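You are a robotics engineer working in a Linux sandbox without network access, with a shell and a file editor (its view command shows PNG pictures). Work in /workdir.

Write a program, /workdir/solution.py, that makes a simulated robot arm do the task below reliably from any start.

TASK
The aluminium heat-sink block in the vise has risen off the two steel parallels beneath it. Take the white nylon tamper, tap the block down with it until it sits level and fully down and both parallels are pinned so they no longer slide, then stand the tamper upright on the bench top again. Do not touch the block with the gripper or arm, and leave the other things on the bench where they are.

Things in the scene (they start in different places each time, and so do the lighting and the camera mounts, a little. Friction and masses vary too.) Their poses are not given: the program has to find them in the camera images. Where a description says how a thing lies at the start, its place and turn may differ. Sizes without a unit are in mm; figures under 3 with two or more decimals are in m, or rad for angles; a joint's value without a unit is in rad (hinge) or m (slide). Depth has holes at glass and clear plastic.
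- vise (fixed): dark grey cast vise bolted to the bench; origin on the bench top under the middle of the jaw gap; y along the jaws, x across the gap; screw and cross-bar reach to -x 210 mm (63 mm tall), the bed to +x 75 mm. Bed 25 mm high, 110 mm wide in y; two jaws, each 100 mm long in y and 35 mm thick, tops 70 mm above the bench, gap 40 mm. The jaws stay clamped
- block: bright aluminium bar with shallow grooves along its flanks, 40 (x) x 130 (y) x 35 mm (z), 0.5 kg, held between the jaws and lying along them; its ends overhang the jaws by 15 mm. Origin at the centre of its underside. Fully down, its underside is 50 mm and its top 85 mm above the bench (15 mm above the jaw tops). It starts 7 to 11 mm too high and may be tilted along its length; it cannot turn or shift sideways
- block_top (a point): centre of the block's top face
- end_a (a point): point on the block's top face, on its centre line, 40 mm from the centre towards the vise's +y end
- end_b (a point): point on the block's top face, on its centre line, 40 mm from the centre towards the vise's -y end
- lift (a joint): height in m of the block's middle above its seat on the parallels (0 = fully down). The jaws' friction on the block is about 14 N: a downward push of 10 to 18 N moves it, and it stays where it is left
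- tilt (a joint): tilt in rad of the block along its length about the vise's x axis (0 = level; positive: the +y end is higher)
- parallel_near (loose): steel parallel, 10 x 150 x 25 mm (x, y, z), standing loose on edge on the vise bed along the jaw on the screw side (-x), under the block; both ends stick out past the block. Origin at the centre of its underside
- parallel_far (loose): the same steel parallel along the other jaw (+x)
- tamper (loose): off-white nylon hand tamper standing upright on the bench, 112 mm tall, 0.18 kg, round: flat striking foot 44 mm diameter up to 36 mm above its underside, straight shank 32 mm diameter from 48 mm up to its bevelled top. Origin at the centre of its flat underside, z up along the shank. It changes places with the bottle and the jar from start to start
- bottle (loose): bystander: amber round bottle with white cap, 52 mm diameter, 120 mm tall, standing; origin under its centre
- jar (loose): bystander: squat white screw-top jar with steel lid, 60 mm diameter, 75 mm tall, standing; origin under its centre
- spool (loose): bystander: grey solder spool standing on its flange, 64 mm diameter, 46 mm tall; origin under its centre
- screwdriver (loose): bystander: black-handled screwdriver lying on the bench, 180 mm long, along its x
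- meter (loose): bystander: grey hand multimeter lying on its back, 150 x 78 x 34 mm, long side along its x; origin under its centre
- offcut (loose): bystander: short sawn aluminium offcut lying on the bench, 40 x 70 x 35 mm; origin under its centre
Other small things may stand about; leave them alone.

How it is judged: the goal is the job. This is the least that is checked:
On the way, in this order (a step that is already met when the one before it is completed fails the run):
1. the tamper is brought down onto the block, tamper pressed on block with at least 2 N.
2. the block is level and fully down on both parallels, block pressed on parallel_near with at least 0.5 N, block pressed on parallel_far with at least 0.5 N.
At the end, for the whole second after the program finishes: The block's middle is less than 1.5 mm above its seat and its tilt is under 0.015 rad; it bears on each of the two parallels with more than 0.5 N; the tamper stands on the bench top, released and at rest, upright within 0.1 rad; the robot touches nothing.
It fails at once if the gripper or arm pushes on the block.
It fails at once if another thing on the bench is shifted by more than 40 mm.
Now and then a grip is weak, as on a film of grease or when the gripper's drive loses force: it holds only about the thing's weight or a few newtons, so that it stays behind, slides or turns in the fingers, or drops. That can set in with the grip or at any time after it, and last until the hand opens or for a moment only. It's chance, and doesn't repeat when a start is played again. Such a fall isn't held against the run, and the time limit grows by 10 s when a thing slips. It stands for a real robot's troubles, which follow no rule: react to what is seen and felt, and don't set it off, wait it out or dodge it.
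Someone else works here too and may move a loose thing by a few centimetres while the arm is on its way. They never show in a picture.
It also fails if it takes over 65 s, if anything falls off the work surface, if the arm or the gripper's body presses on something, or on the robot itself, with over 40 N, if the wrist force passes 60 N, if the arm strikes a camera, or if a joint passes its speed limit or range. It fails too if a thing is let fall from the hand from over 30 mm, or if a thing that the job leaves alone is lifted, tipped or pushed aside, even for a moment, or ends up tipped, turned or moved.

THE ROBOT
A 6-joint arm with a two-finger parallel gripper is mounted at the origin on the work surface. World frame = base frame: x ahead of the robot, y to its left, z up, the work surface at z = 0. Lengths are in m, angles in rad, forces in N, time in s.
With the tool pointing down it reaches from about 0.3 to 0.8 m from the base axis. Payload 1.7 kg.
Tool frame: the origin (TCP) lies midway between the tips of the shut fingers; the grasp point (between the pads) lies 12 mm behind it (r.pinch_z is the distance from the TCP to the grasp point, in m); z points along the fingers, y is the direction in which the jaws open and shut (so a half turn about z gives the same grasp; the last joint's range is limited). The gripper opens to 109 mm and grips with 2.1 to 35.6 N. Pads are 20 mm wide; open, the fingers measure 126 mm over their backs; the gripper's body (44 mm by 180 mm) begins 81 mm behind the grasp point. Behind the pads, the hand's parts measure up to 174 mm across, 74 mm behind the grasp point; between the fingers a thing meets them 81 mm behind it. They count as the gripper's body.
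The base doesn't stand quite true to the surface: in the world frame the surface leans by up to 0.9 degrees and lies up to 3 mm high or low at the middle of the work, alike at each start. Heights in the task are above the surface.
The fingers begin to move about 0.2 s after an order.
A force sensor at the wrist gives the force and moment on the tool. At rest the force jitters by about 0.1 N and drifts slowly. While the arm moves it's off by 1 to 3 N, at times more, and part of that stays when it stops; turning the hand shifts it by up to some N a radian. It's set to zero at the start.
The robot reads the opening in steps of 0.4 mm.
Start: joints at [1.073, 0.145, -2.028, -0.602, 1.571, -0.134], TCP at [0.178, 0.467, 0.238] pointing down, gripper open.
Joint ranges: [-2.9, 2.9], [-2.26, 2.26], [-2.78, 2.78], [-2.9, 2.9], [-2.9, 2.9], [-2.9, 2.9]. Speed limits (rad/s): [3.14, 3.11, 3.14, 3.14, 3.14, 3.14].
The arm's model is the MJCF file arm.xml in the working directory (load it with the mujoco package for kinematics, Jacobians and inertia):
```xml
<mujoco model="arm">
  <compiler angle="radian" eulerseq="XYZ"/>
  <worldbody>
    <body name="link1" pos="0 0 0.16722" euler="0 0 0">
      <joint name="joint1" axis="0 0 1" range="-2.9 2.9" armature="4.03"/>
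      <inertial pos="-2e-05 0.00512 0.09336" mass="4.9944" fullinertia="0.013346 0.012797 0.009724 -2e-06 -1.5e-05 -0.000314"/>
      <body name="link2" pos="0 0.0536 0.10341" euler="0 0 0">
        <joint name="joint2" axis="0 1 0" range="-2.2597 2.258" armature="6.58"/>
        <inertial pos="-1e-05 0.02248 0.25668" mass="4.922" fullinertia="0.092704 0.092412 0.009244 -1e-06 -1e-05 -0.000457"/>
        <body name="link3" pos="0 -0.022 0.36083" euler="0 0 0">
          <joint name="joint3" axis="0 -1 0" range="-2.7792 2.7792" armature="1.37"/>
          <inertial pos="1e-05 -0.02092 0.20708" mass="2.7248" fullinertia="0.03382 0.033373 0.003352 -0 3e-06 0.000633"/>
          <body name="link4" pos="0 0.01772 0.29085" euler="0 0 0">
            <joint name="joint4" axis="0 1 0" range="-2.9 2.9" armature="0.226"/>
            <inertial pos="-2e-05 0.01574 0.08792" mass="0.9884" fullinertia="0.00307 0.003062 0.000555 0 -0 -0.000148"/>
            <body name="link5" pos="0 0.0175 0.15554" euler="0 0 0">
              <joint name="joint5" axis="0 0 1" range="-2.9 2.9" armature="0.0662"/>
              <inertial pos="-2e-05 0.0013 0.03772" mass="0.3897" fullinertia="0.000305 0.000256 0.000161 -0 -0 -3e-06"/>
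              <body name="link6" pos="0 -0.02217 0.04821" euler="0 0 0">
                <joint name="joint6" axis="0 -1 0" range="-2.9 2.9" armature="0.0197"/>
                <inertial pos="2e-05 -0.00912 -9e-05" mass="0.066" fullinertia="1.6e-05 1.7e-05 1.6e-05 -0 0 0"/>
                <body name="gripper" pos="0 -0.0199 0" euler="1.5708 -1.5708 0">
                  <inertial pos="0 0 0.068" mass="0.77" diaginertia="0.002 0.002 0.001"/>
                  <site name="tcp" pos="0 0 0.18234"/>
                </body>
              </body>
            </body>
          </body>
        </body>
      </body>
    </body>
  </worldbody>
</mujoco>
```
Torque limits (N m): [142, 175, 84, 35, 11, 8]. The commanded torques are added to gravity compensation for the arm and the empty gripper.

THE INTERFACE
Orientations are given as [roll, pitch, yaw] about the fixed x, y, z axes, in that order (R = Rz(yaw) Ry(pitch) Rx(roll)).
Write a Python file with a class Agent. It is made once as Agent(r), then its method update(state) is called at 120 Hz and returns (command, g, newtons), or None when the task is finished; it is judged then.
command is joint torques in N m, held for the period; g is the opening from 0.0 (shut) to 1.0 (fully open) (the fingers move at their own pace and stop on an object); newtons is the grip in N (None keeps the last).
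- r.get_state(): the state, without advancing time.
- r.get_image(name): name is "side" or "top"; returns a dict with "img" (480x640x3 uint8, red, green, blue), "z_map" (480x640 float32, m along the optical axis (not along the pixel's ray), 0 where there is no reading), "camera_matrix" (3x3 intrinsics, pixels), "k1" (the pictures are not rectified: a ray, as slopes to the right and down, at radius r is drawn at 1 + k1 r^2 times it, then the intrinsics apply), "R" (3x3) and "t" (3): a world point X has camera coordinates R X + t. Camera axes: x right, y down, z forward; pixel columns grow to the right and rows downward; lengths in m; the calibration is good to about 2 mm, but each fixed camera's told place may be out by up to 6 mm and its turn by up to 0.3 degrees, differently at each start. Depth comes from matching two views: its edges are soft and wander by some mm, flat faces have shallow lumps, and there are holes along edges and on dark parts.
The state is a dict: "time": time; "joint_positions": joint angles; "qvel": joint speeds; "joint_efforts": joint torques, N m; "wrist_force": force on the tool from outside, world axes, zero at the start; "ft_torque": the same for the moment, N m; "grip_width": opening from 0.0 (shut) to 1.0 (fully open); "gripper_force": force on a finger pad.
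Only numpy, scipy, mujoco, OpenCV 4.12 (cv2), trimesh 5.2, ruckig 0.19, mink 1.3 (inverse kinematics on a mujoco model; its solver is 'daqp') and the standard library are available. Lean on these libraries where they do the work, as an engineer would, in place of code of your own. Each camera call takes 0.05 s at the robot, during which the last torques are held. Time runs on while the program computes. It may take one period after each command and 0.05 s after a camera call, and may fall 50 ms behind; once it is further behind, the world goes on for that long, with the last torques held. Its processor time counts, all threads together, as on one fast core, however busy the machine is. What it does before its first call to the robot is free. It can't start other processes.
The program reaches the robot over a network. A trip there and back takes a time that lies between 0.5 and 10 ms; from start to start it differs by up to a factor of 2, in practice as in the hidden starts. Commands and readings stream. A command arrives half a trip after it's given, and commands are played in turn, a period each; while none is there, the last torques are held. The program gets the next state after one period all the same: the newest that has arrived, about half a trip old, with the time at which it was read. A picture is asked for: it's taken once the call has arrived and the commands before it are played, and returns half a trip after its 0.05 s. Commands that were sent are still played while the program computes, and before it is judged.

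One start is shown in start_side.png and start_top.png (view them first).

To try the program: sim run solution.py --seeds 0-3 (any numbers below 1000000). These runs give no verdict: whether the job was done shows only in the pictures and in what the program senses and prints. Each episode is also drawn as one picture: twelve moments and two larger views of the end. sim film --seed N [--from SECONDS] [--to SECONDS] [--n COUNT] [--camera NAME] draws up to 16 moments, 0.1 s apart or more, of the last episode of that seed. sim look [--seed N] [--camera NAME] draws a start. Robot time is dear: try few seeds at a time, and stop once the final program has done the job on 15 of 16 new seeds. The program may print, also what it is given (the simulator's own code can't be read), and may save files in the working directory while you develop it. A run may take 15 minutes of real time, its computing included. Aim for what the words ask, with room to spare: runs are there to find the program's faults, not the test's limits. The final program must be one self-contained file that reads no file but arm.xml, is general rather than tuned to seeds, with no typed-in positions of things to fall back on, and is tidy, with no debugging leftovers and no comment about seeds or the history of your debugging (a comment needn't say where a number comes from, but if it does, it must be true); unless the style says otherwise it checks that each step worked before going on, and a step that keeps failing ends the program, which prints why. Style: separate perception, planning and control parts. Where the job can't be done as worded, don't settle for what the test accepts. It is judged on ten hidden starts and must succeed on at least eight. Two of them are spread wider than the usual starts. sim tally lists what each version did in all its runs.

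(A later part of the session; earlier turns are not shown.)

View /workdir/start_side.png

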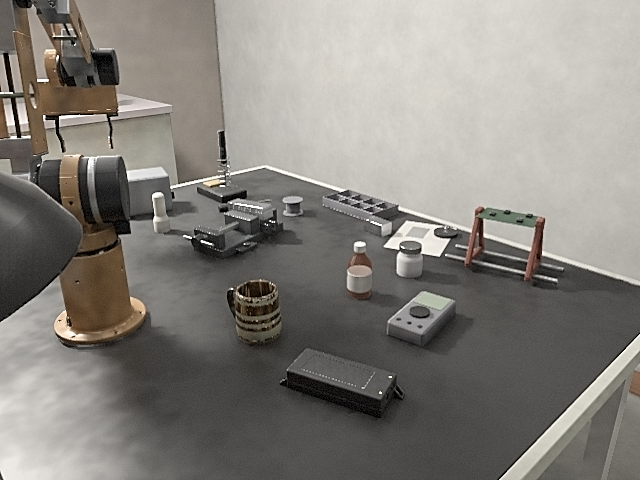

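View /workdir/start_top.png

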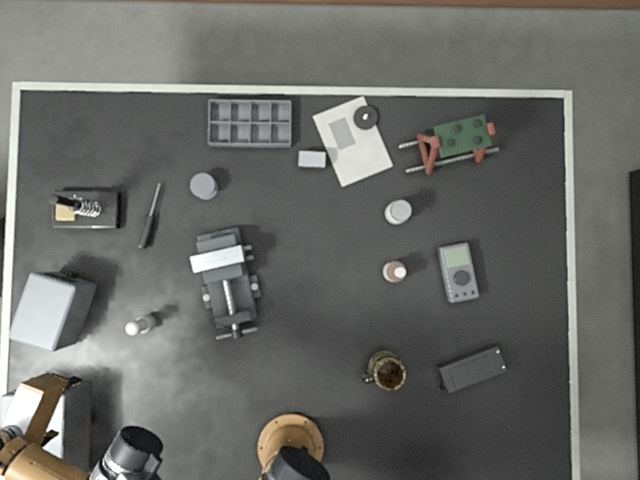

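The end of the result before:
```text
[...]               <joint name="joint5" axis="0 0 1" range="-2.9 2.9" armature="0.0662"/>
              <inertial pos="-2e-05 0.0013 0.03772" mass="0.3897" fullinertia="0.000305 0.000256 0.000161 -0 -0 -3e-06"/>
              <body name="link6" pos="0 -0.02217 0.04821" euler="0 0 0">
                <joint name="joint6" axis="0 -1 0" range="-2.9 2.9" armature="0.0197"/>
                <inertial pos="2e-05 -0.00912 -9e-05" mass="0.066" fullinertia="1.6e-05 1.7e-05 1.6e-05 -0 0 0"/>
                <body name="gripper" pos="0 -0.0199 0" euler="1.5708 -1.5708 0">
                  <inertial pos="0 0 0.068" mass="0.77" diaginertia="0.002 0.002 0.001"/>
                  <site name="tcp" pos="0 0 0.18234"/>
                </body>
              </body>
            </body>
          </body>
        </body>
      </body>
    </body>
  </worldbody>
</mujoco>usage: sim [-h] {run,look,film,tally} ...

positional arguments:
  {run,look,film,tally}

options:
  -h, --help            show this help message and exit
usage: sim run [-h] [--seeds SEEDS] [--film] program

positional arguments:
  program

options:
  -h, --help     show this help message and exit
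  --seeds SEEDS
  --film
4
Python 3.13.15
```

```bash
cd /workdir; mkdir -p data; cat > probe.py <<'E'
import numpy as np, pickle, time, os
class Agent:
    def __init__(s,r):
        s.r=r; s.n=0
        print([a for a in dir(r) if not a.startswith('_')], r.pinch_z)
    def update(s,st):
        s.n+=1
        if s.n==1:
            d={'st':st}
            for k in ['top','side','top2','side2']:
                d[k]=s.r.get_image(k.rstrip('2'))
            print(st, s.r.get_state()['time'])
            pickle.dump(d,open('data/p_%d.pkl'%time.time_ns(),'wb'))
            return np.zeros(6),1.0,None
        return None
E
sim run probe.py --seeds 0-7; ls -la data pics; sim look --help
```

```text
seed 0: ran (1.53 s)
  peaks (forces smoothed over 0.04 s; joint_speed as a share of its limit): {'wrist_N': 0.03, 'joint_speed': 0.0}
  printed:
    ['PlanningError', 'get_image', 'get_state', 'pinch_z'] 0.0115
    {'time': 0.0, 'joint_positions': array([ 1.07298972,  0.14558716, -2.02909909, -0.60191783,  1.57079719,
           -0.13402183]), 'qvel': array([ 3.20579698e-04, -1.84846395e-04, -6.46855680e-04, -2.66933092e-04,
           -5.32863675e-04, -2.06058280e-05]), 'joint_efforts': array([ 9.80328847e-02, -1.71700874e+01,  1.29999037e+01, -3.21411712e+00,
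           -3.16830657e-03,  1.44363229e-02]), 'wrist_force': array([0., 0., 0.]), 'ft_torque': array([-4.94620417e-05, -6.95946728e-04,  4.20985413e-04]), 'gripper_force': 0.0, 'grip_width': 0.9987129987129987} 0.2167
seed 1: ran (1.53 s)
  peaks (forces smoothed over 0.04 s; joint_speed as a share of its limit): {'wrist_N': 0.03, 'joint_speed': 0.0}
  printed:
    ['PlanningError', 'get_image', 'get_state', 'pinch_z'] 0.0115
    {'time': 0.0, 'joint_positions': array([ 1.07299988,  0.14559647, -2.02911326, -0.60192795,  1.57080006,
           -0.13399496]), 'qvel': array([-1.19780413e-04,  1.25576771e-04, -5.52934460e-04, -2.84068205e-05,
            6.92521056e-04,  5.35027504e-04]), 'joint_efforts': array([  0.10584784, -17.2173444 ,  13.01774016,  -3.20876521,
             0.03665495,   0.03358082]), 'wrist_force': array([0., 0., 0.]), 'ft_torque': array([0.00806642, 0.0053773 , 0.00303952]), 'gripper_force': 0.0, 'grip_width': 0.9987129987129987} 0.2167
seed 2: ran (1.54 s)
  peaks (forces smoothed over 0.04 s; joint_speed as a share of its limit): {'wrist_N': 0.03, 'joint_speed': 0.0}
  printed:
    ['PlanningError', 'get_image', 'get_state', 'pinch_z'] 0.0115
    {'time': 0.0, 'joint_positions': array([ 1.07301355,  0.14559682, -2.02910673, -0.60191878,  1.57078901,
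           -0.13398681]), 'qvel': array([-0.00019919, -0.00027201,  0.0003958 ,  0.00022785,  0.00038396,
           -0.00048885]), 'joint_efforts': array([ 9.81623476e-02, -1.72491111e+01,  1.29984954e+01, -3.21483555e+00,
            1.01717078e-04, -2.59382007e-02]), 'wrist_force': array([0., 0., 0.]), 'ft_torque': array([-0.00012383,  0.00117187,  0.0008837 ]), 'gripper_force': 0.0, 'grip_width': 0.9987129987129987} 0.225
seed 3: ran (1.53 s)
  peaks (forces smoothed over 0.04 s; joint_speed as a share of its limit): {'wrist_N': 0.03, 'joint_speed': 0.0}
  printed:
    ['PlanningError', 'get_image', 'get_state', 'pinch_z'] 0.0115
    {'time': 0.0, 'joint_positions': array([ 1.0730037 ,  0.14559499, -2.02911688, -0.60191994,  1.57081373,
           -0.13400031]), 'qvel': array([-3.04062006e-04,  3.31491920e-04,  6.05386806e-05,  3.54614876e-04,
           -1.27690359e-04, -3.39303583e-04]), 'joint_efforts': array([ 6.79998122e-02, -1.73024822e+01,  1.29903765e+01, -3.17440455e+00,
            1.71076230e-02, -5.14691254e-03]), 'wrist_force': array([0., 0., 0.]), 'ft_torque': array([-0.00635024,  0.00099462,  0.00484095]), 'gripper_force': 0.0, 'grip_width': 0.9987129987129987} 0.2167
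seed 4: ran (1.52 s)
  peaks (forces smoothed over 0.04 s; joint_speed as a share of its limit): {'wrist_N': 0.03, 'joint_speed': 0.0}
  printed:
    ['PlanningError', 'get_image', 'get_state', 'pinch_z'] 0.0115
    {'time': 0.0, 'joint_positions': array([ 1.07300227,  0.1455969 , -2.0291096 , -0.60191179,  1.57080218,
           -0.134001  ]), 'qvel': array([-6.74533114e-05,  1.64115283e-04, -1.90278912e-04, -2.86149851e-04,
           -2.95804280e-04,  1.30870681e-04]), 'joint_efforts': array([  0.09187747, -17.27707259,  12.9902151 ,  -3.20054428,
            -0.03212744,  -0.01969963]), 'wrist_force': array([0., 0., 0.]), 'ft_torque': array([ 0.00112648, -0.0021069 ,  0.00985926]), 'gripper_force': 0.0, 'grip_width': 0.9987129987129987} 0.2167
seed 5: ran (1.52 s)
  peaks (forces smoothed over 0.04 s; joint_speed as a share of its limit): {'wrist_N': 0.03, 'joint_speed': 0.0}
  printed:
    ['PlanningError', 'get_image', 'get_state', 'pinch_z'] 0.0115
    {'time': 0.0, 'joint_positions': array([ 1.07300447,  0.14558613, -2.02911224, -0.60193543,  1.57080411,
           -0.13401377]), 'qvel': array([ 1.75180503e-04,  6.85383335e-04, -3.19606425e-04, -5.70267162e-04,
            1.94370070e-04, -3.06181631e-05]), 'joint_efforts': array([ 9.54421355e-02, -1.73431226e+01,  1.29541190e+01, -3.18393409e+00,
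           -4.17998342e-02,  1.67990275e-02]), 'wrist_force': array([0., 0., 0.]), 'ft_torque': array([-0.00948846, -0.00333719, -0.0008095 ]), 'gripper_force': 0.0, 'grip_width': 0.9987129987129987} 0.2167
seed 6: ran (1.53 s)
  peaks (forces smoothed over 0.04 s; joint_speed as a share of its limit): {'wrist_N': 0.03, 'joint_speed': 0.0}
  printed:
    ['PlanningError', 'get_image', 'get_state', 'pinch_z'] 0.0115
    {'time': 0.0, 'joint_positions': array([ 1.07298881,  0.14558446, -2.02911261, -0.60192429,  1.57078563,
           -0.13398856]), 'qvel': array([-3.42106106e-04,  5.62349458e-04,  3.77624322e-05, -3.36430031e-04,
           -2.05899706e-04,  1.78378290e-04]), 'joint_efforts': array([ 8.06712420e-02, -1.72808763e+01,  1.29961110e+01, -3.16677222e+00,
            3.45913311e-02,  1.61358464e-02]), 'wrist_force': array([0., 0., 0.]), 'ft_torque': array([ 0.00117359, -0.00634983,  0.00437844]), 'gripper_force': 0.0, 'grip_width': 0.9987129987129987} 0.2167
seed 7: ran (1.52 s)
  peaks (forces smoothed over 0.04 s; joint_speed as a share of its limit): {'wrist_N': 0.03, 'joint_speed': 0.0}
  printed:
    ['PlanningError', 'get_image', 'get_state', 'pinch_z'] 0.0115
    {'time': 0.0, 'joint_positions': array([ 1.07299253,  0.14559725, -2.02911477, -0.60193933,  1.57080226,
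           -0.13401048]), 'qvel': array([-2.51788618e-04,  3.73770158e-05,  2.44957309e-05,  5.54448507e-05,
            5.26134889e-04, -3.88699064e-04]), 'joint_efforts': array([  0.0909417 , -17.24024497,  12.96690111,  -3.13240373,
            -0.02751197,  -0.05009639]), 'wrist_force': array([0., 0., 0.]), 'ft_torque': array([ 0.00748279, -0.00260819, -0.00690889]), 'gripper_force': 0.0, 'grip_width': 0.9987129987129987} 0.2167
seed 0 drawn, picture: /workdir/pics/film_8_0.png
seed 1 drawn, picture: /workdir/pics/film_8_1.png
seed 2 drawn, picture: /workdir/pics/film_8_2.png
seed 3 drawn, picture: /workdir/pics/film_8_3.png
seed 4 drawn, picture: /workdir/pics/film_8_4.png
seed 5 drawn, picture: /workdir/pics/film_8_5.png
seed 6 drawn, picture: /workdir/pics/film_8_6.png
seed 7 drawn, picture: /workdir/pics/film_8_7.png
8 run
data:
total 67240
drwxr-xr-x 2 agent agent    4096 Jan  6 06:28 .
drwxr-xr-x 4 agent agent    4096 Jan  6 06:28 ..
-rw-r--r-- 1 agent agent 8603856 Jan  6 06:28 p_1799216918035985082.pkl
-rw-r--r-- 1 agent agent 8603856 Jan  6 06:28 p_1799216918093458329.pkl
-rw-r--r-- 1 agent agent 8603856 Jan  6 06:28 p_1799216918107135278.pkl
-rw-r--r-- 1 agent agent 8603856 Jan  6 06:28 p_1799216918112429407.pkl
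-rw-r--r-- 1 agent agent 8603856 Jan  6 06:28 p_1799216922404064062.pkl
-rw-r--r-- 1 agent agent 8603856 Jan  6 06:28 p_1799216922404408392.pkl
-rw-r--r-- 1 agent agent 8603856 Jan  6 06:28 p_1799216922412590541.pkl
-rw-r--r-- 1 agent agent 8603856 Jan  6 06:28 p_1799216922436834460.pkl

pics:
total 9008
drwxr-xr-x 2 agent agent    4096 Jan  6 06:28 .
drwxr-xr-x 4 agent agent    4096 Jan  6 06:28 ..
-rw-r--r-- 1 agent agent 1113394 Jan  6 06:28 film_8_0.png
-rw-r--r-- 1 agent agent 1181034 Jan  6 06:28 film_8_1.png
-rw-r--r-- 1 agent agent 1134055 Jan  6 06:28 film_8_2.png
-rw-r--r-- 1 agent agent 1141093 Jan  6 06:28 film_8_3.png
-rw-r--r-- 1 agent agent 1140505 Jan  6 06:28 film_8_4.png
-rw-r--r-- 1 agent agent 1169040 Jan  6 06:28 film_8_5.png
-rw-r--r-- 1 agent agent 1171486 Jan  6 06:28 film_8_6.png
-rw-r--r-- 1 agent agent 1149106 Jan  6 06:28 film_8_7.png
usage: sim look [-h] [--seed SEED] [--camera CAMERA]

options:
  -h, --help       show this help message and exit
  --seed SEED
  --camera CAMERA
```

```bash
cd /workdir; cat > v1.py <<'E'
import numpy as np, pickle, glob, cv2
np.set_printoptions(precision=4,suppress=True)
fs=sorted(glob.glob('data/p_*.pkl'))
D=[pickle.load(open(f,'rb')) for f in fs]
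def cloud(c):
    K=c['camera_matrix'];v,u=np.mgrid[:480,:640]
    xd=(u-K[0,2])/K[0,0];yd=(v-K[1,2])/K[1,1];x,y=xd.copy(),yd.copy()
    for _ in range(8):
        f=1+c['k1']*(x*x+y*y);x=xd/f;y=yd/f
    z=c['z_map'];P=np.stack([x*z,y*z,z],-1)
    return (P-c['t'])@c['R']
if __name__=='__main__':
  for d in D:
    for k in ['top','side']:
        c=d[k];print(k,c['camera_matrix'].ravel()[[0,4,2,5]],c['k1'],-c['R'].T@c['t'],c['R'][2])
  cv2.imwrite('a.png',np.vstack([np.hstack([d['top']['img'][...,::-1] for d in D[i:i+3]]) for i in (0,3,5)]))
  cv2.imwrite('b.png',np.vstack([np.hstack([d['side']['img'][...,::-1] for d in D[i:i+3]]) for i in (0,3,5)]))
  o=[]
  for k in ['top','side']:
    c=D[0][k];P=cloud(c);h=cv2.applyColorMap(np.clip((P[...,2]+.01)/.15*255,0,255).astype('uint8'),cv2.COLORMAP_TURBO);h[c['z_map']==0]=0
    o.append(cv2.resize(np.hstack([c['img'][...,::-1],h]),None,fx=1.5,fy=1.5,interpolation=0))
  cv2.imwrite('c.png',np.vstack(o))
E
python v1.py
```

View /workdir/a.png

View /workdir/b.png

View /workdir/c.png

View /workdir/pics/film_8_0.png

```text
top [458.5483 458.5483 320.1111 237.9571] 0.005810416869185798 [ 0.4497 -0.0591  1.2474] [ 0.0959 -0.0037 -0.9954]
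side [528.1693 528.1693 328.3026 230.1034] -0.014653099425209466 [-0.2894 -0.972   0.5598] [ 0.6407  0.6787 -0.3591]
top [458.5483 458.5483 320.1111 237.9571] 0.005810416869185798 [ 0.4673 -0.0698  1.2264] [ 0.0862 -0.0071 -0.9963]
side [528.1693 528.1693 328.3026 230.1034] -0.014653099425209466 [-0.289  -0.9864  0.5455] [ 0.6437  0.6816 -0.348 ]
top [458.5483 458.5483 320.1111 237.9571] 0.005810416869185798 [ 0.4742 -0.0589  1.2537] [ 0.0612  0.0056 -0.9981]
side [528.1693 528.1693 328.3026 230.1034] -0.014653099425209466 [-0.3094 -0.9625  0.546 ] [ 0.6571  0.6708 -0.3438]
top [458.5483 458.5483 320.1111 237.9571] 0.005810416869185798 [ 0.4611 -0.0421  1.2527] [ 0.0914 -0.0289 -0.9954]
side [528.1693 528.1693 328.3026 230.1034] -0.014653099425209466 [-0.2932 -0.968   0.5816] [ 0.6507  0.6635 -0.3693]
top [458.5483 458.5483 320.1111 237.9571] 0.005810416869185798 [ 0.4508 -0.0722  1.2508] [ 0.0992  0.0114 -0.995 ]
side [528.1693 528.1693 328.3026 230.1034] -0.014653099425209466 [-0.2738 -0.9991  0.5745] [ 0.6182  0.6959 -0.3654]
top [458.5483 458.5483 320.1111 237.9571] 0.005810416869185798 [ 0.4597 -0.0473  1.2384] [ 0.0813 -0.023  -0.9964]
side [528.1693 528.1693 328.3026 230.1034] -0.014653099425209466 [-0.3064 -0.9753  0.5652] [ 0.649   0.6798 -0.3416]
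top [458.5483 458.5483 320.1111 237.9571] 0.005810416869185798 [ 0.4466 -0.0686  1.2314] [ 0.0985  0.0122 -0.9951]
side [528.1693 528.1693 328.3026 230.1034] -0.014653099425209466 [-0.3075 -0.9905  0.5659] [ 0.6285  0.6876 -0.3635]
top [458.5483 458.5483 320.1111 237.9571] 0.005810416869185798 [ 0.4869 -0.0733  1.241 ] [ 0.0701 -0.0061 -0.9975]
side [528.1693 528.1693 328.3026 230.1034] -0.014653099425209466 [-0.2888 -0.9858  0.5587] [ 0.6403  0.6884 -0.3408]
```

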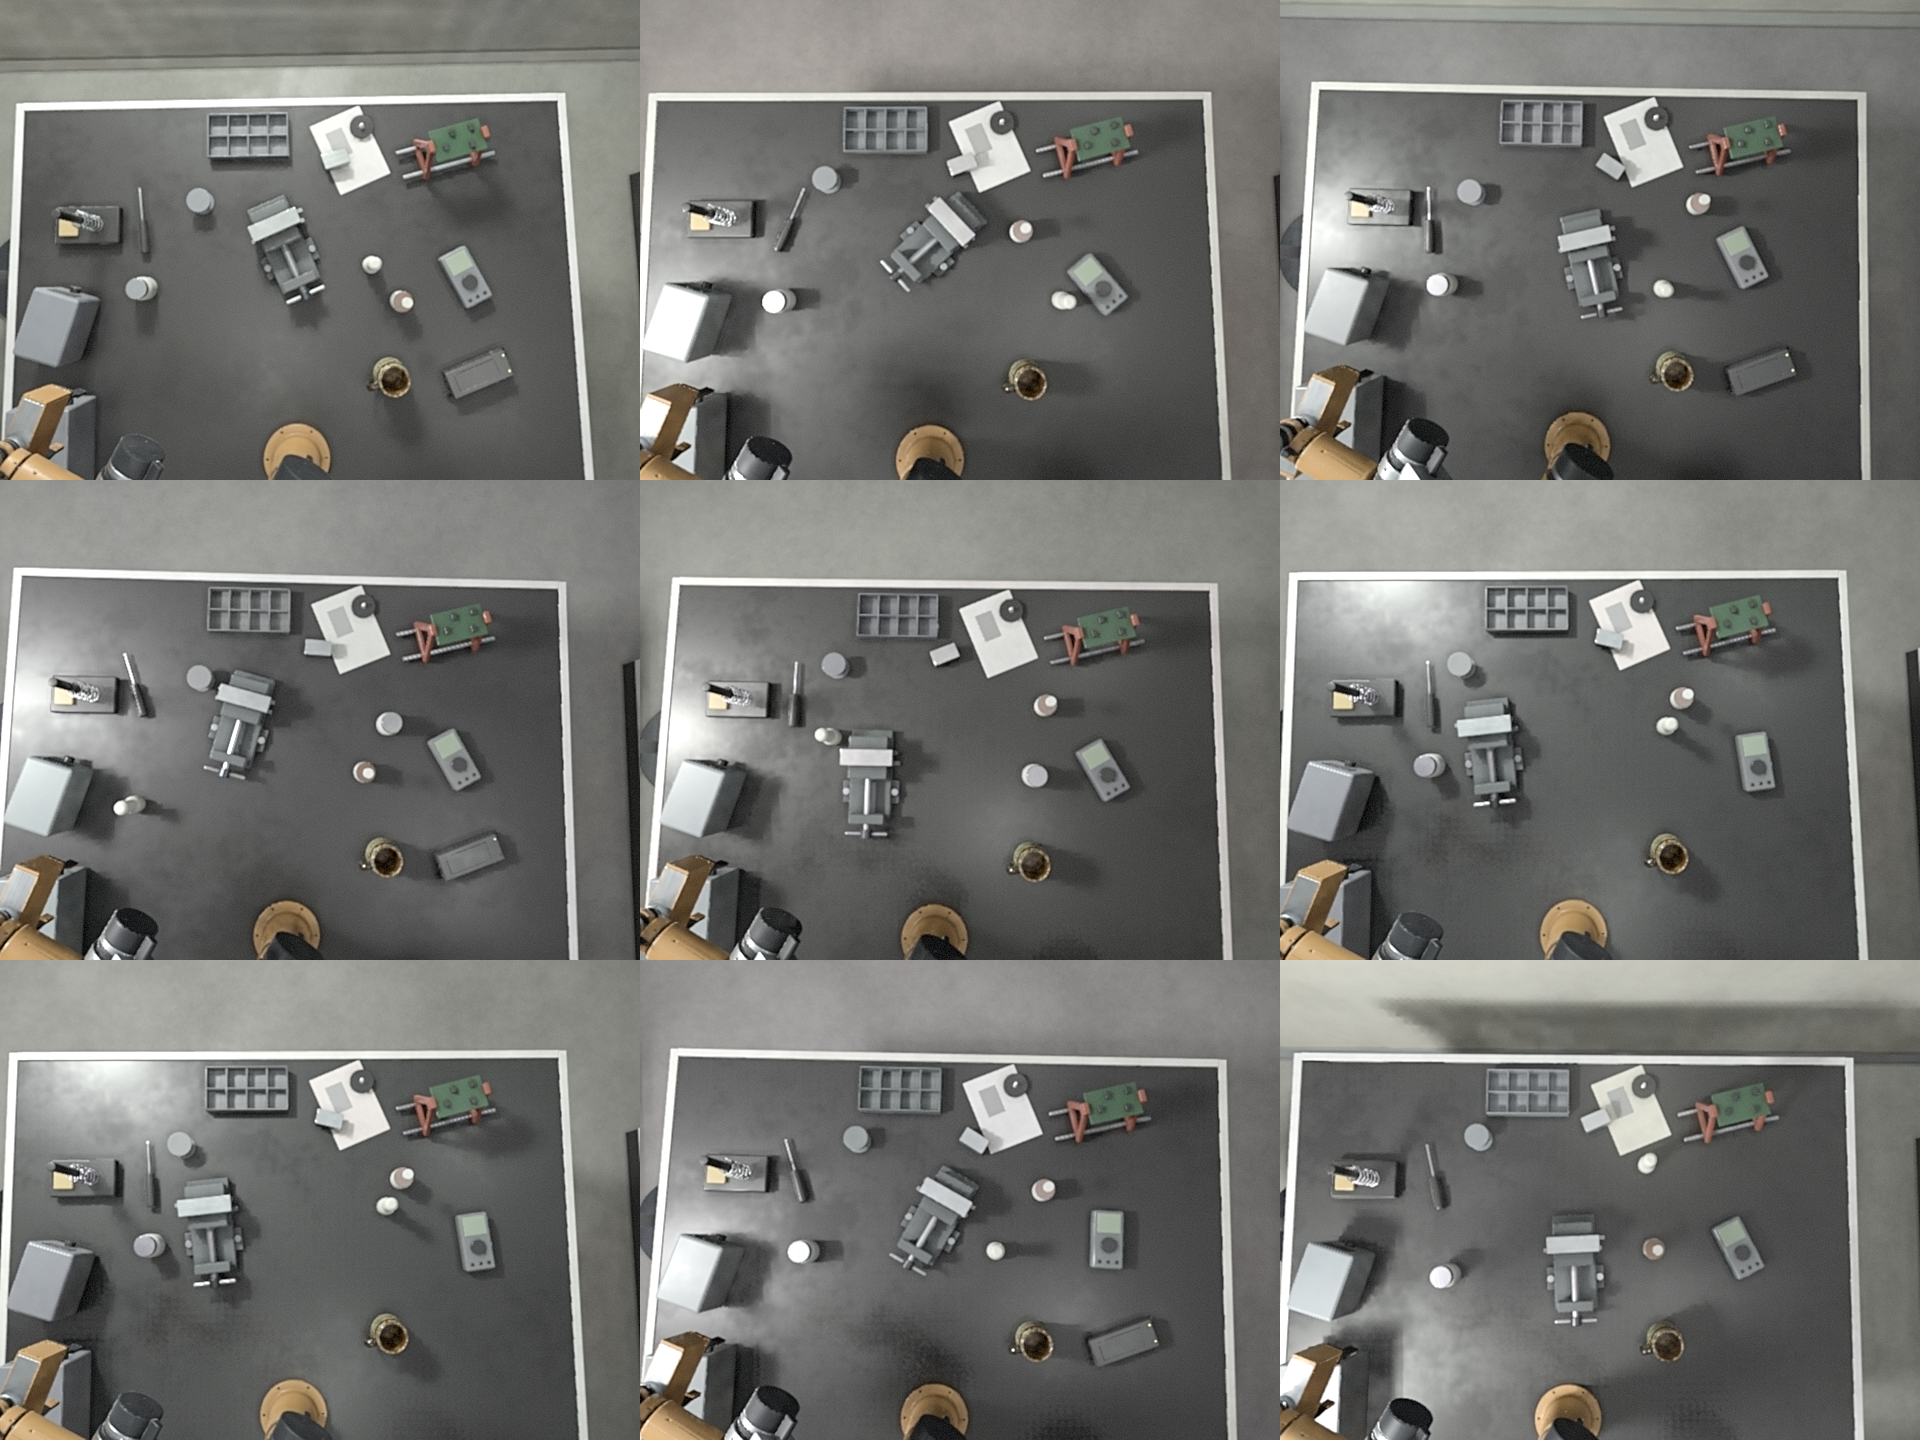

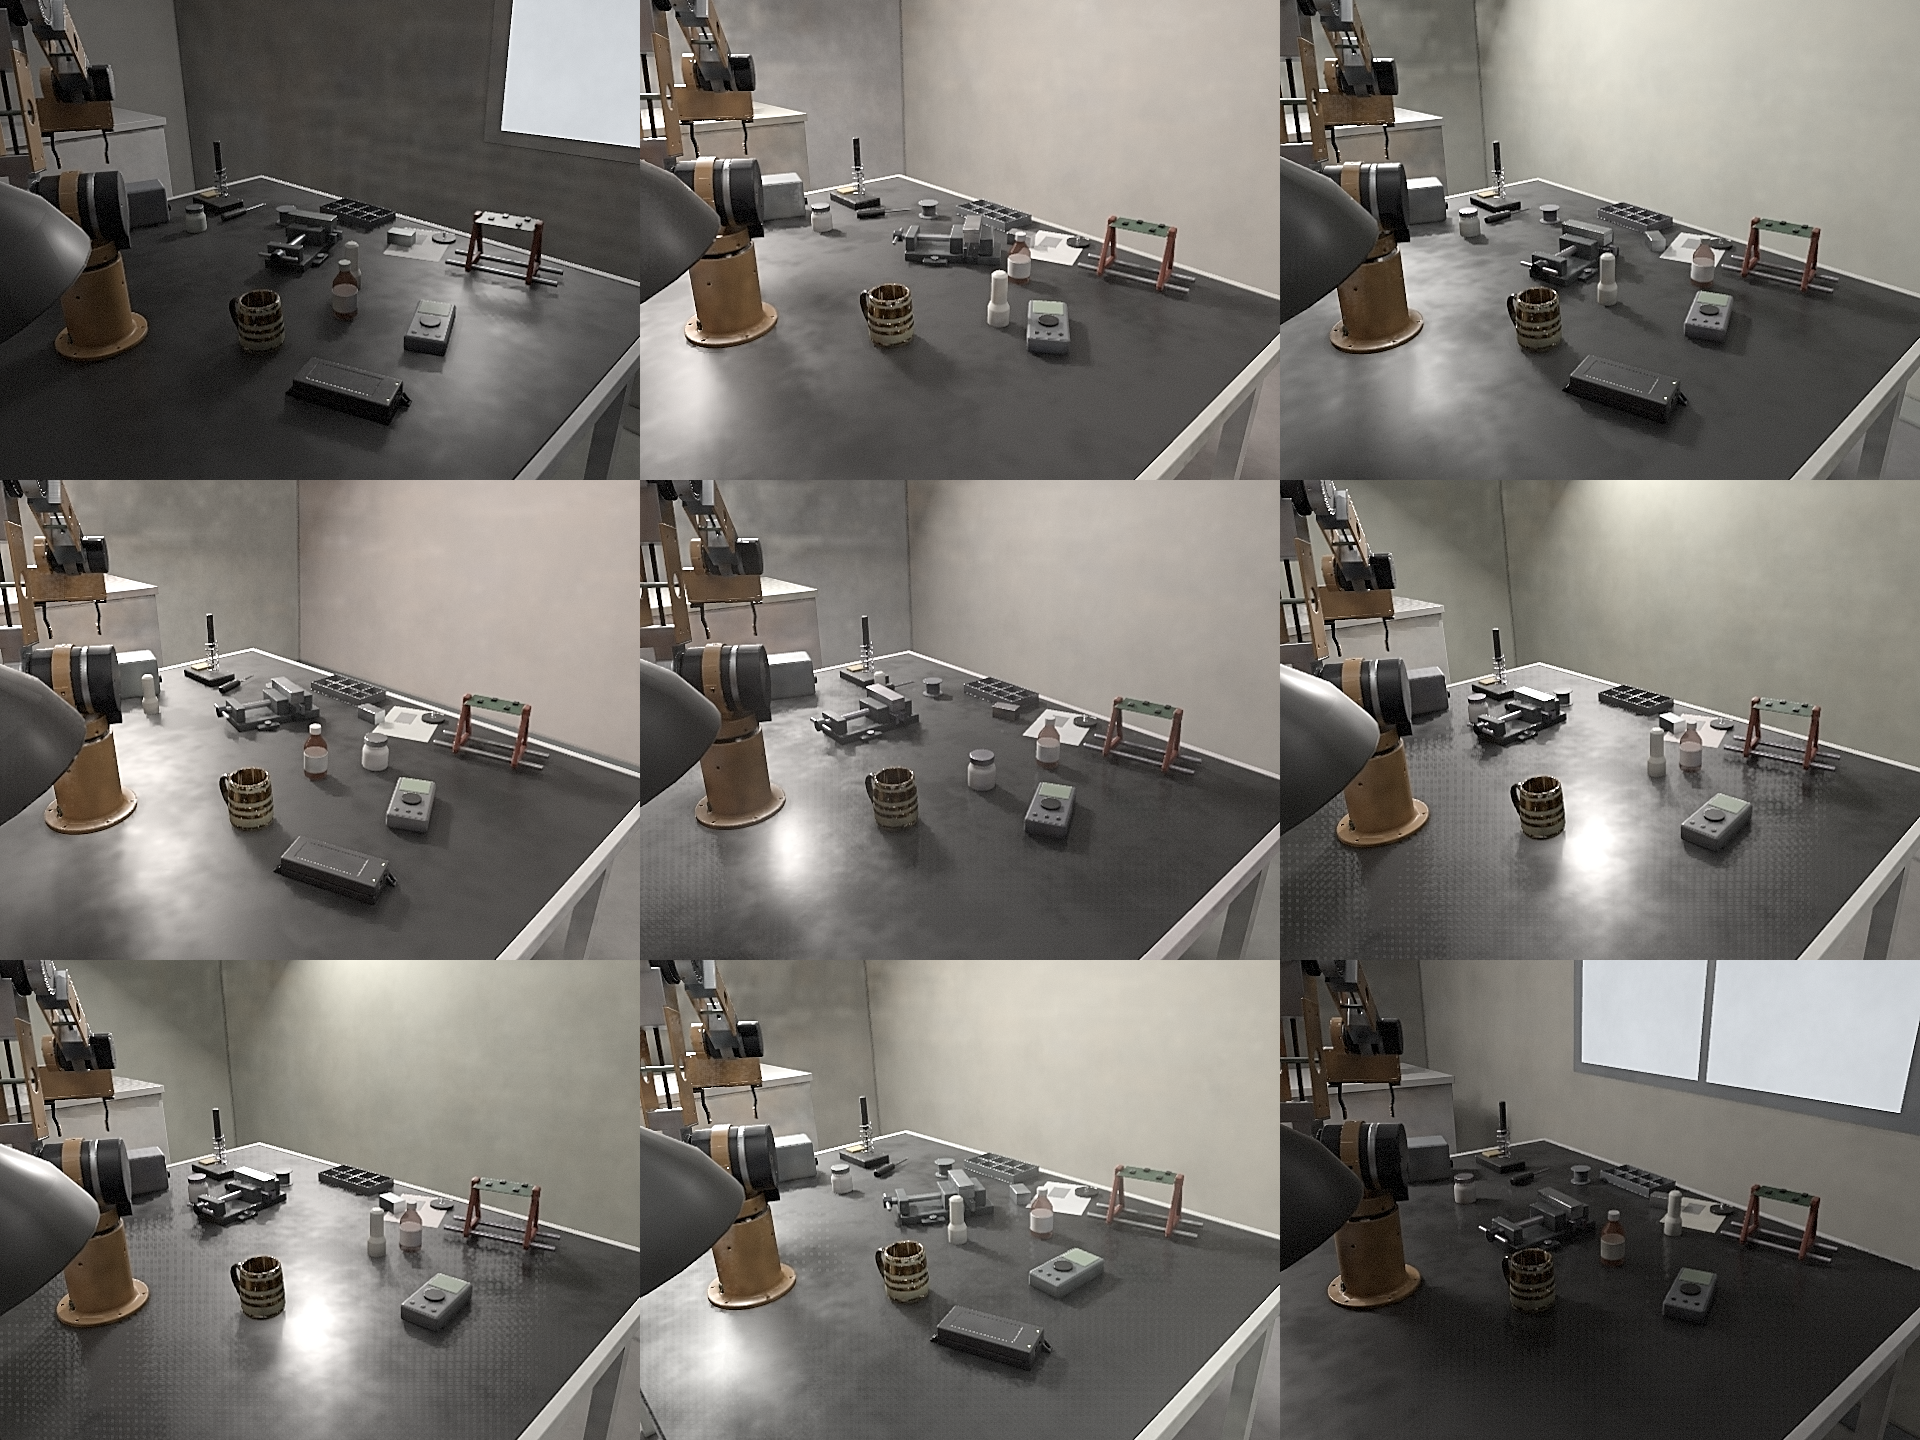

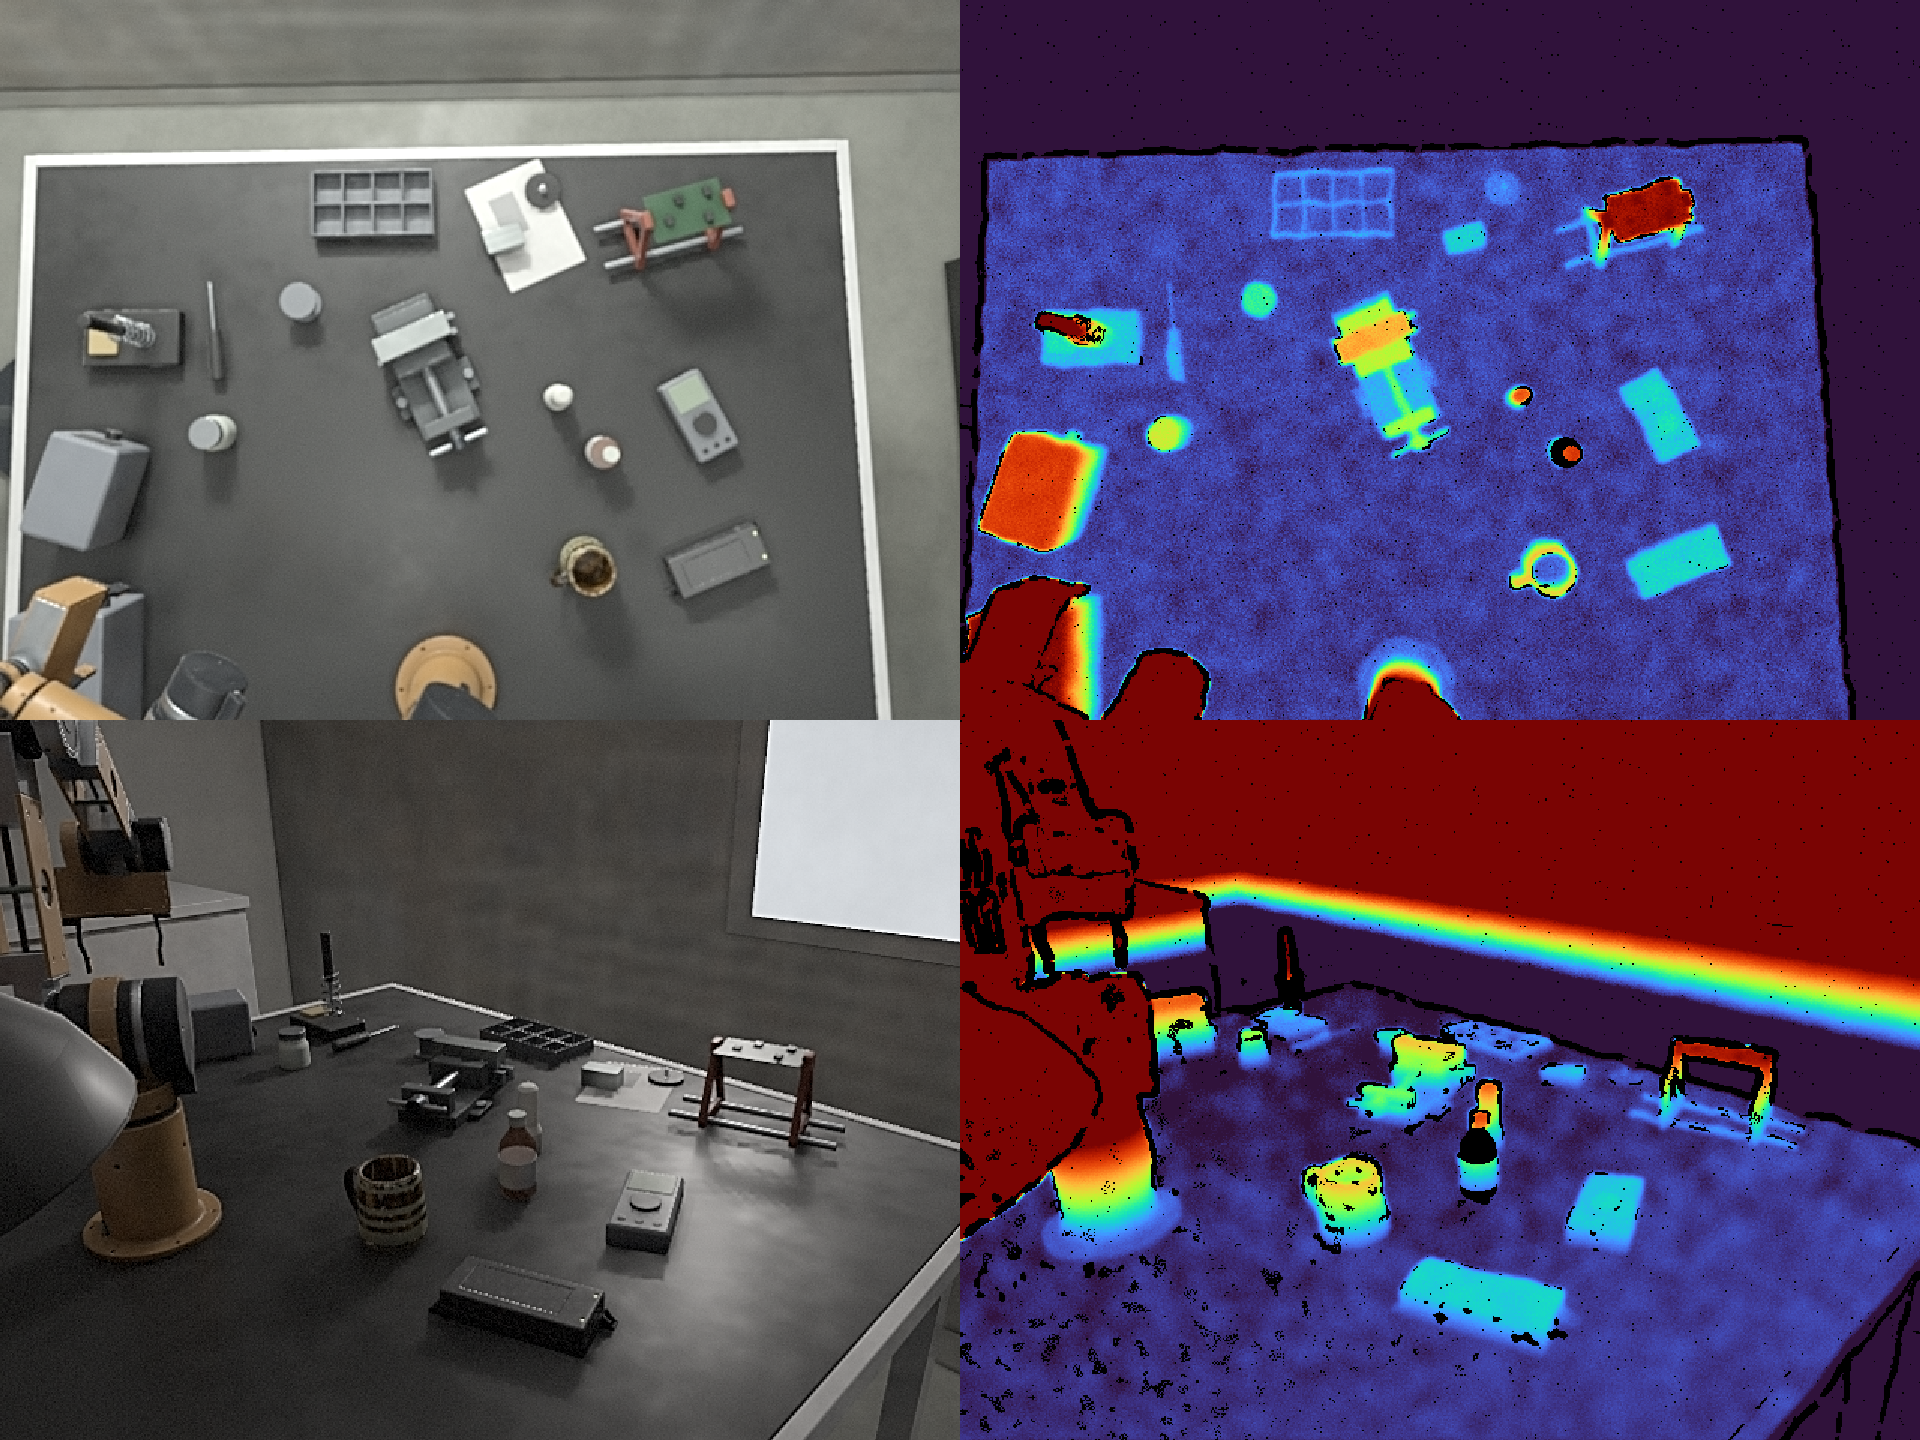

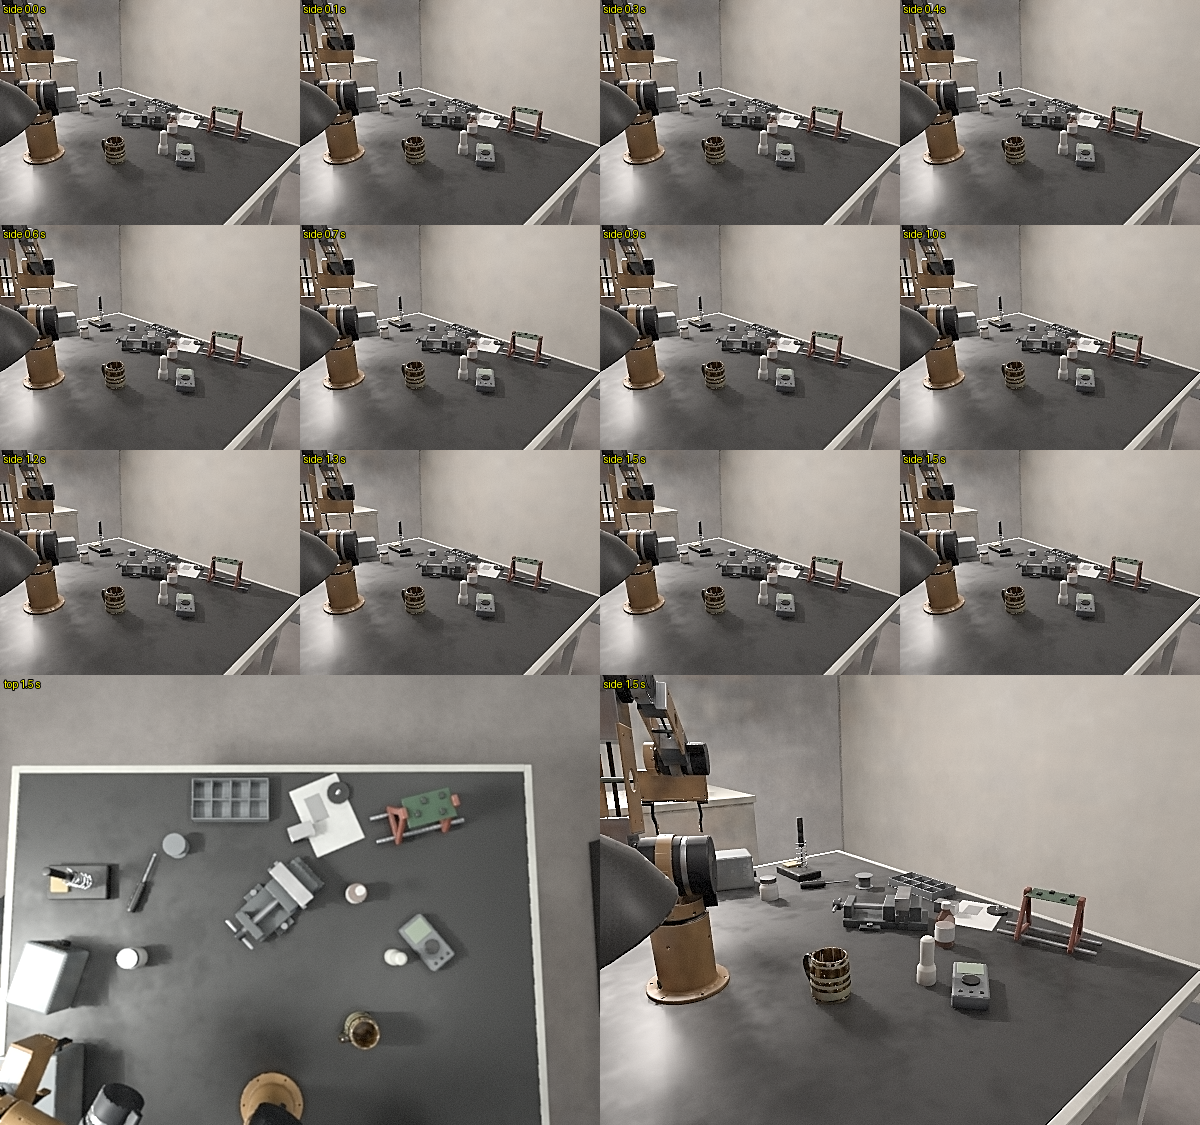

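```bash
cd /workdir; cat > v2.py <<'E'
from v1 import *
from scipy import ndimage as ni
rows=[];rows2=[]
for d in D:
    c=d['top'];P=cloud(c);ok=c['z_map']>0
    m=ok&(abs(P[...,2])<.02)&(P[...,0]>.15)&(P[...,0]<.85)&(abs(P[...,1])<.55)
    Q=P[m];A=np.c_[Q[:,:2]-[.5,0],np.ones(len(Q))];w=np.ones(len(Q),bool)
    for _ in range(4):
        p=np.linalg.lstsq(A[w],Q[w,2],rcond=None)[0];r=Q[:,2]-A@p;w=abs(r)<.005
    P2=cloud(d['top2']);dd=(P2-P)[...,2][m&(d['top2']['z_map']>0)]
    h=P[...,2]-((P[...,:2]-[.5,0])@p[:2]+p[2])
    h2=P2[...,2]-((P2[...,:2]-[.5,0])@p[:2]+p[2])
    mm=m&(abs(h)<.008)&(abs(h2)<.008)
    print(p,r[w].std(),dd.std(),np.corrcoef(ni.gaussian_filter(h*mm,3)[mm],ni.gaussian_filter(h2*mm,3)[mm])[0,1])
    L,n=ni.label(ok&(h>.082)&(h<.135)&(P[...,0]>.2)&(abs(P[...,1])<.5))
    row=[];
    for i in range(1,n+1):
        k=L==i
        if k.sum()<40: continue
        v,u=[int(x) for x in ni.center_of_mass(k)]
        print('   ',k.sum(),P[k].mean(0),np.percentile(h[k],[50,90]))
        if k.sum()<200 and P[k][:,0].mean()<.76:
            hh=cv2.applyColorMap(np.clip((h+.01)/.15*255,0,255).astype('uint8'),cv2.COLORMAP_TURBO);hh[~ok]=0
            s=np.s_[v-20:v+20,u-20:u+20]
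            row.append(cv2.resize(np.hstack([c['img'][s][...,::-1],hh[s]]),None,fx=6,fy=6,interpolation=0))
    row=(row+[np.zeros((240,480,3),'uint8')]*2)[:2];rows.append(np.hstack(row))
cv2.imwrite('a.png',np.hstack([np.vstack(rows[:4]),np.vstack(rows[4:])]))
E
python v2.py
```

View /workdir/a.png

```text
[ 0.0027  0.0003 -0.0003] 0.0023625727209880083 0.0038180730205676083 0.6323576282438856
    846 [ 0.7973 -0.4044  0.1252] [0.1313 0.1344]
    761 [0.5986 0.0509 0.0916] [0.092  0.0961]
    90 [ 0.4942 -0.1943  0.1043] [0.108  0.1129]
    88 [ 0.3977 -0.2726  0.1171] [0.1179 0.1219]
    86 [ 0.2306 -0.2232  0.0851] [0.0857 0.0902]
[ 0.0033 -0.003   0.0048] 0.0023055652730866144 0.0036546433031730352 0.5880300392892381
    177 [ 0.8401 -0.4449  0.134 ] [0.1315 0.1343]
    227 [ 0.8138 -0.3795  0.1367] [0.1323 0.1346]
    75 [ 0.807  -0.4219  0.1398] [0.133  0.1345]
    383 [ 0.7793 -0.4157  0.1291] [0.1289 0.1341]
    809 [ 0.6067 -0.0568  0.0997] [0.0953 0.0991]
    84 [ 0.5872 -0.236   0.1227] [0.1175 0.1206]
    143 [ 0.4109 -0.3382  0.1105] [0.1084 0.1148]
    67 [ 0.2394 -0.2301  0.0898] [0.0849 0.0892]
[ 0.0031 -0.0077  0.0013] 0.0023506409013975783 0.0037943992074352204 0.5991946375376007
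    424 [ 0.8098 -0.4483  0.1326] [0.1319 0.1346]
    96 [ 0.7817 -0.3551  0.1124] [0.1061 0.1301]
    40 [ 0.7603 -0.3842  0.1292] [0.1265 0.1336]
    79 [ 0.6455 -0.3085  0.1209] [0.1178 0.1216]
    743 [ 0.5456 -0.0128  0.0936] [0.0926 0.096 ]
    118 [ 0.4213 -0.22    0.1072] [0.1079 0.113 ]
    63 [ 0.2299 -0.2287  0.0883] [0.0853 0.0912]
[ 0.007  -0.0039  0.0082] 0.002343283853003742 0.0037630379788755144 0.6101737022233555
    584 [ 0.8028 -0.407   0.1321] [0.1267 0.1342]
    248 [ 0.8078 -0.4406  0.1447] [0.1329 0.1345]
    66 [ 0.8094 -0.3757  0.1447] [0.1332 0.1343]
    735 [0.6156 0.115  0.1   ] [0.0918 0.0954]
    81 [ 0.4328 -0.1951  0.1266] [0.1181 0.1206]
    142 [0.3392 0.4038 0.1074] [0.1048 0.1119]
    55 [ 0.2456 -0.2319  0.0936] [0.0864 0.0895]
    41 [ 0.2073 -0.2042  0.0938] [0.0864 0.0897]
[ 0.0015 -0.0048 -0.0004] 0.002356648011938421 0.003797402100977211 0.6311475350205803
    876 [ 0.7914 -0.4173  0.1274] [0.1316 0.1344]
    78 [ 0.6091 -0.2835  0.1175] [0.1178 0.1211]
    131 [0.5213 0.2838 0.1016] [0.1059 0.1123]
    730 [0.4659 0.1736 0.0905] [0.0922 0.0962]
    41 [ 0.2288 -0.2231  0.0862] [0.0854 0.0894]
[ 0.0041 -0.0038 -0.0083] 0.0023607175669325174 0.0038727336705410534 0.6361615039151749
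    55 [ 0.8352 -0.4686  0.1242] [0.132  0.1345]
    218 [ 0.8026 -0.3766  0.1122] [0.123  0.1338]
    54 [ 0.8016 -0.4706  0.1275] [0.1332 0.1347]
    278 [ 0.7764 -0.4261  0.1225] [0.1319 0.1345]
    76 [ 0.6082 -0.2914  0.1114] [0.1191 0.1226]
    766 [0.5397 0.2174 0.083 ] [0.0925 0.0968]
    106 [ 0.5362 -0.2501  0.0967] [0.1072 0.1125]
    55 [ 0.2305 -0.2245  0.077 ] [0.0855 0.0882]
[ 0.0066 -0.0053 -0.0032] 0.0023476545773571237 0.0037898445524340426 0.6283959531325638
    90 [ 0.8432 -0.4587  0.1266] [0.1293 0.1346]
    73 [ 0.8237 -0.3739  0.1236] [0.1273 0.1336]
    368 [ 0.7813 -0.396   0.1244] [0.1315 0.1345]
    110 [ 0.7814 -0.4693  0.1238] [0.129  0.1341]
    698 [ 0.5625 -0.0191  0.0894] [0.0927 0.0962]
    84 [ 0.5931 -0.2706  0.1152] [0.1169 0.12  ]
    112 [ 0.4339 -0.1493  0.1003] [0.1072 0.1119]
    81 [ 0.2327 -0.2323  0.0829] [0.0866 0.0895]
[ 0.0044 -0.0088 -0.0003] 0.0023365163352907985 0.003767577822294627 0.6146601172620457
    215 [ 0.83   -0.4044  0.1312] [0.1312 0.1343]
    261 [ 0.7727 -0.3896  0.1191] [0.1185 0.1331]
    111 [ 0.6632 -0.2014  0.1059] [0.1064 0.1124]
    785 [ 0.4516 -0.0128  0.091 ] [0.0919 0.096 ]
    82 [ 0.4427 -0.2214  0.1215] [0.1196 0.1232]
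    91 [ 0.2318 -0.2366  0.0869] [0.0861 0.0892]
```

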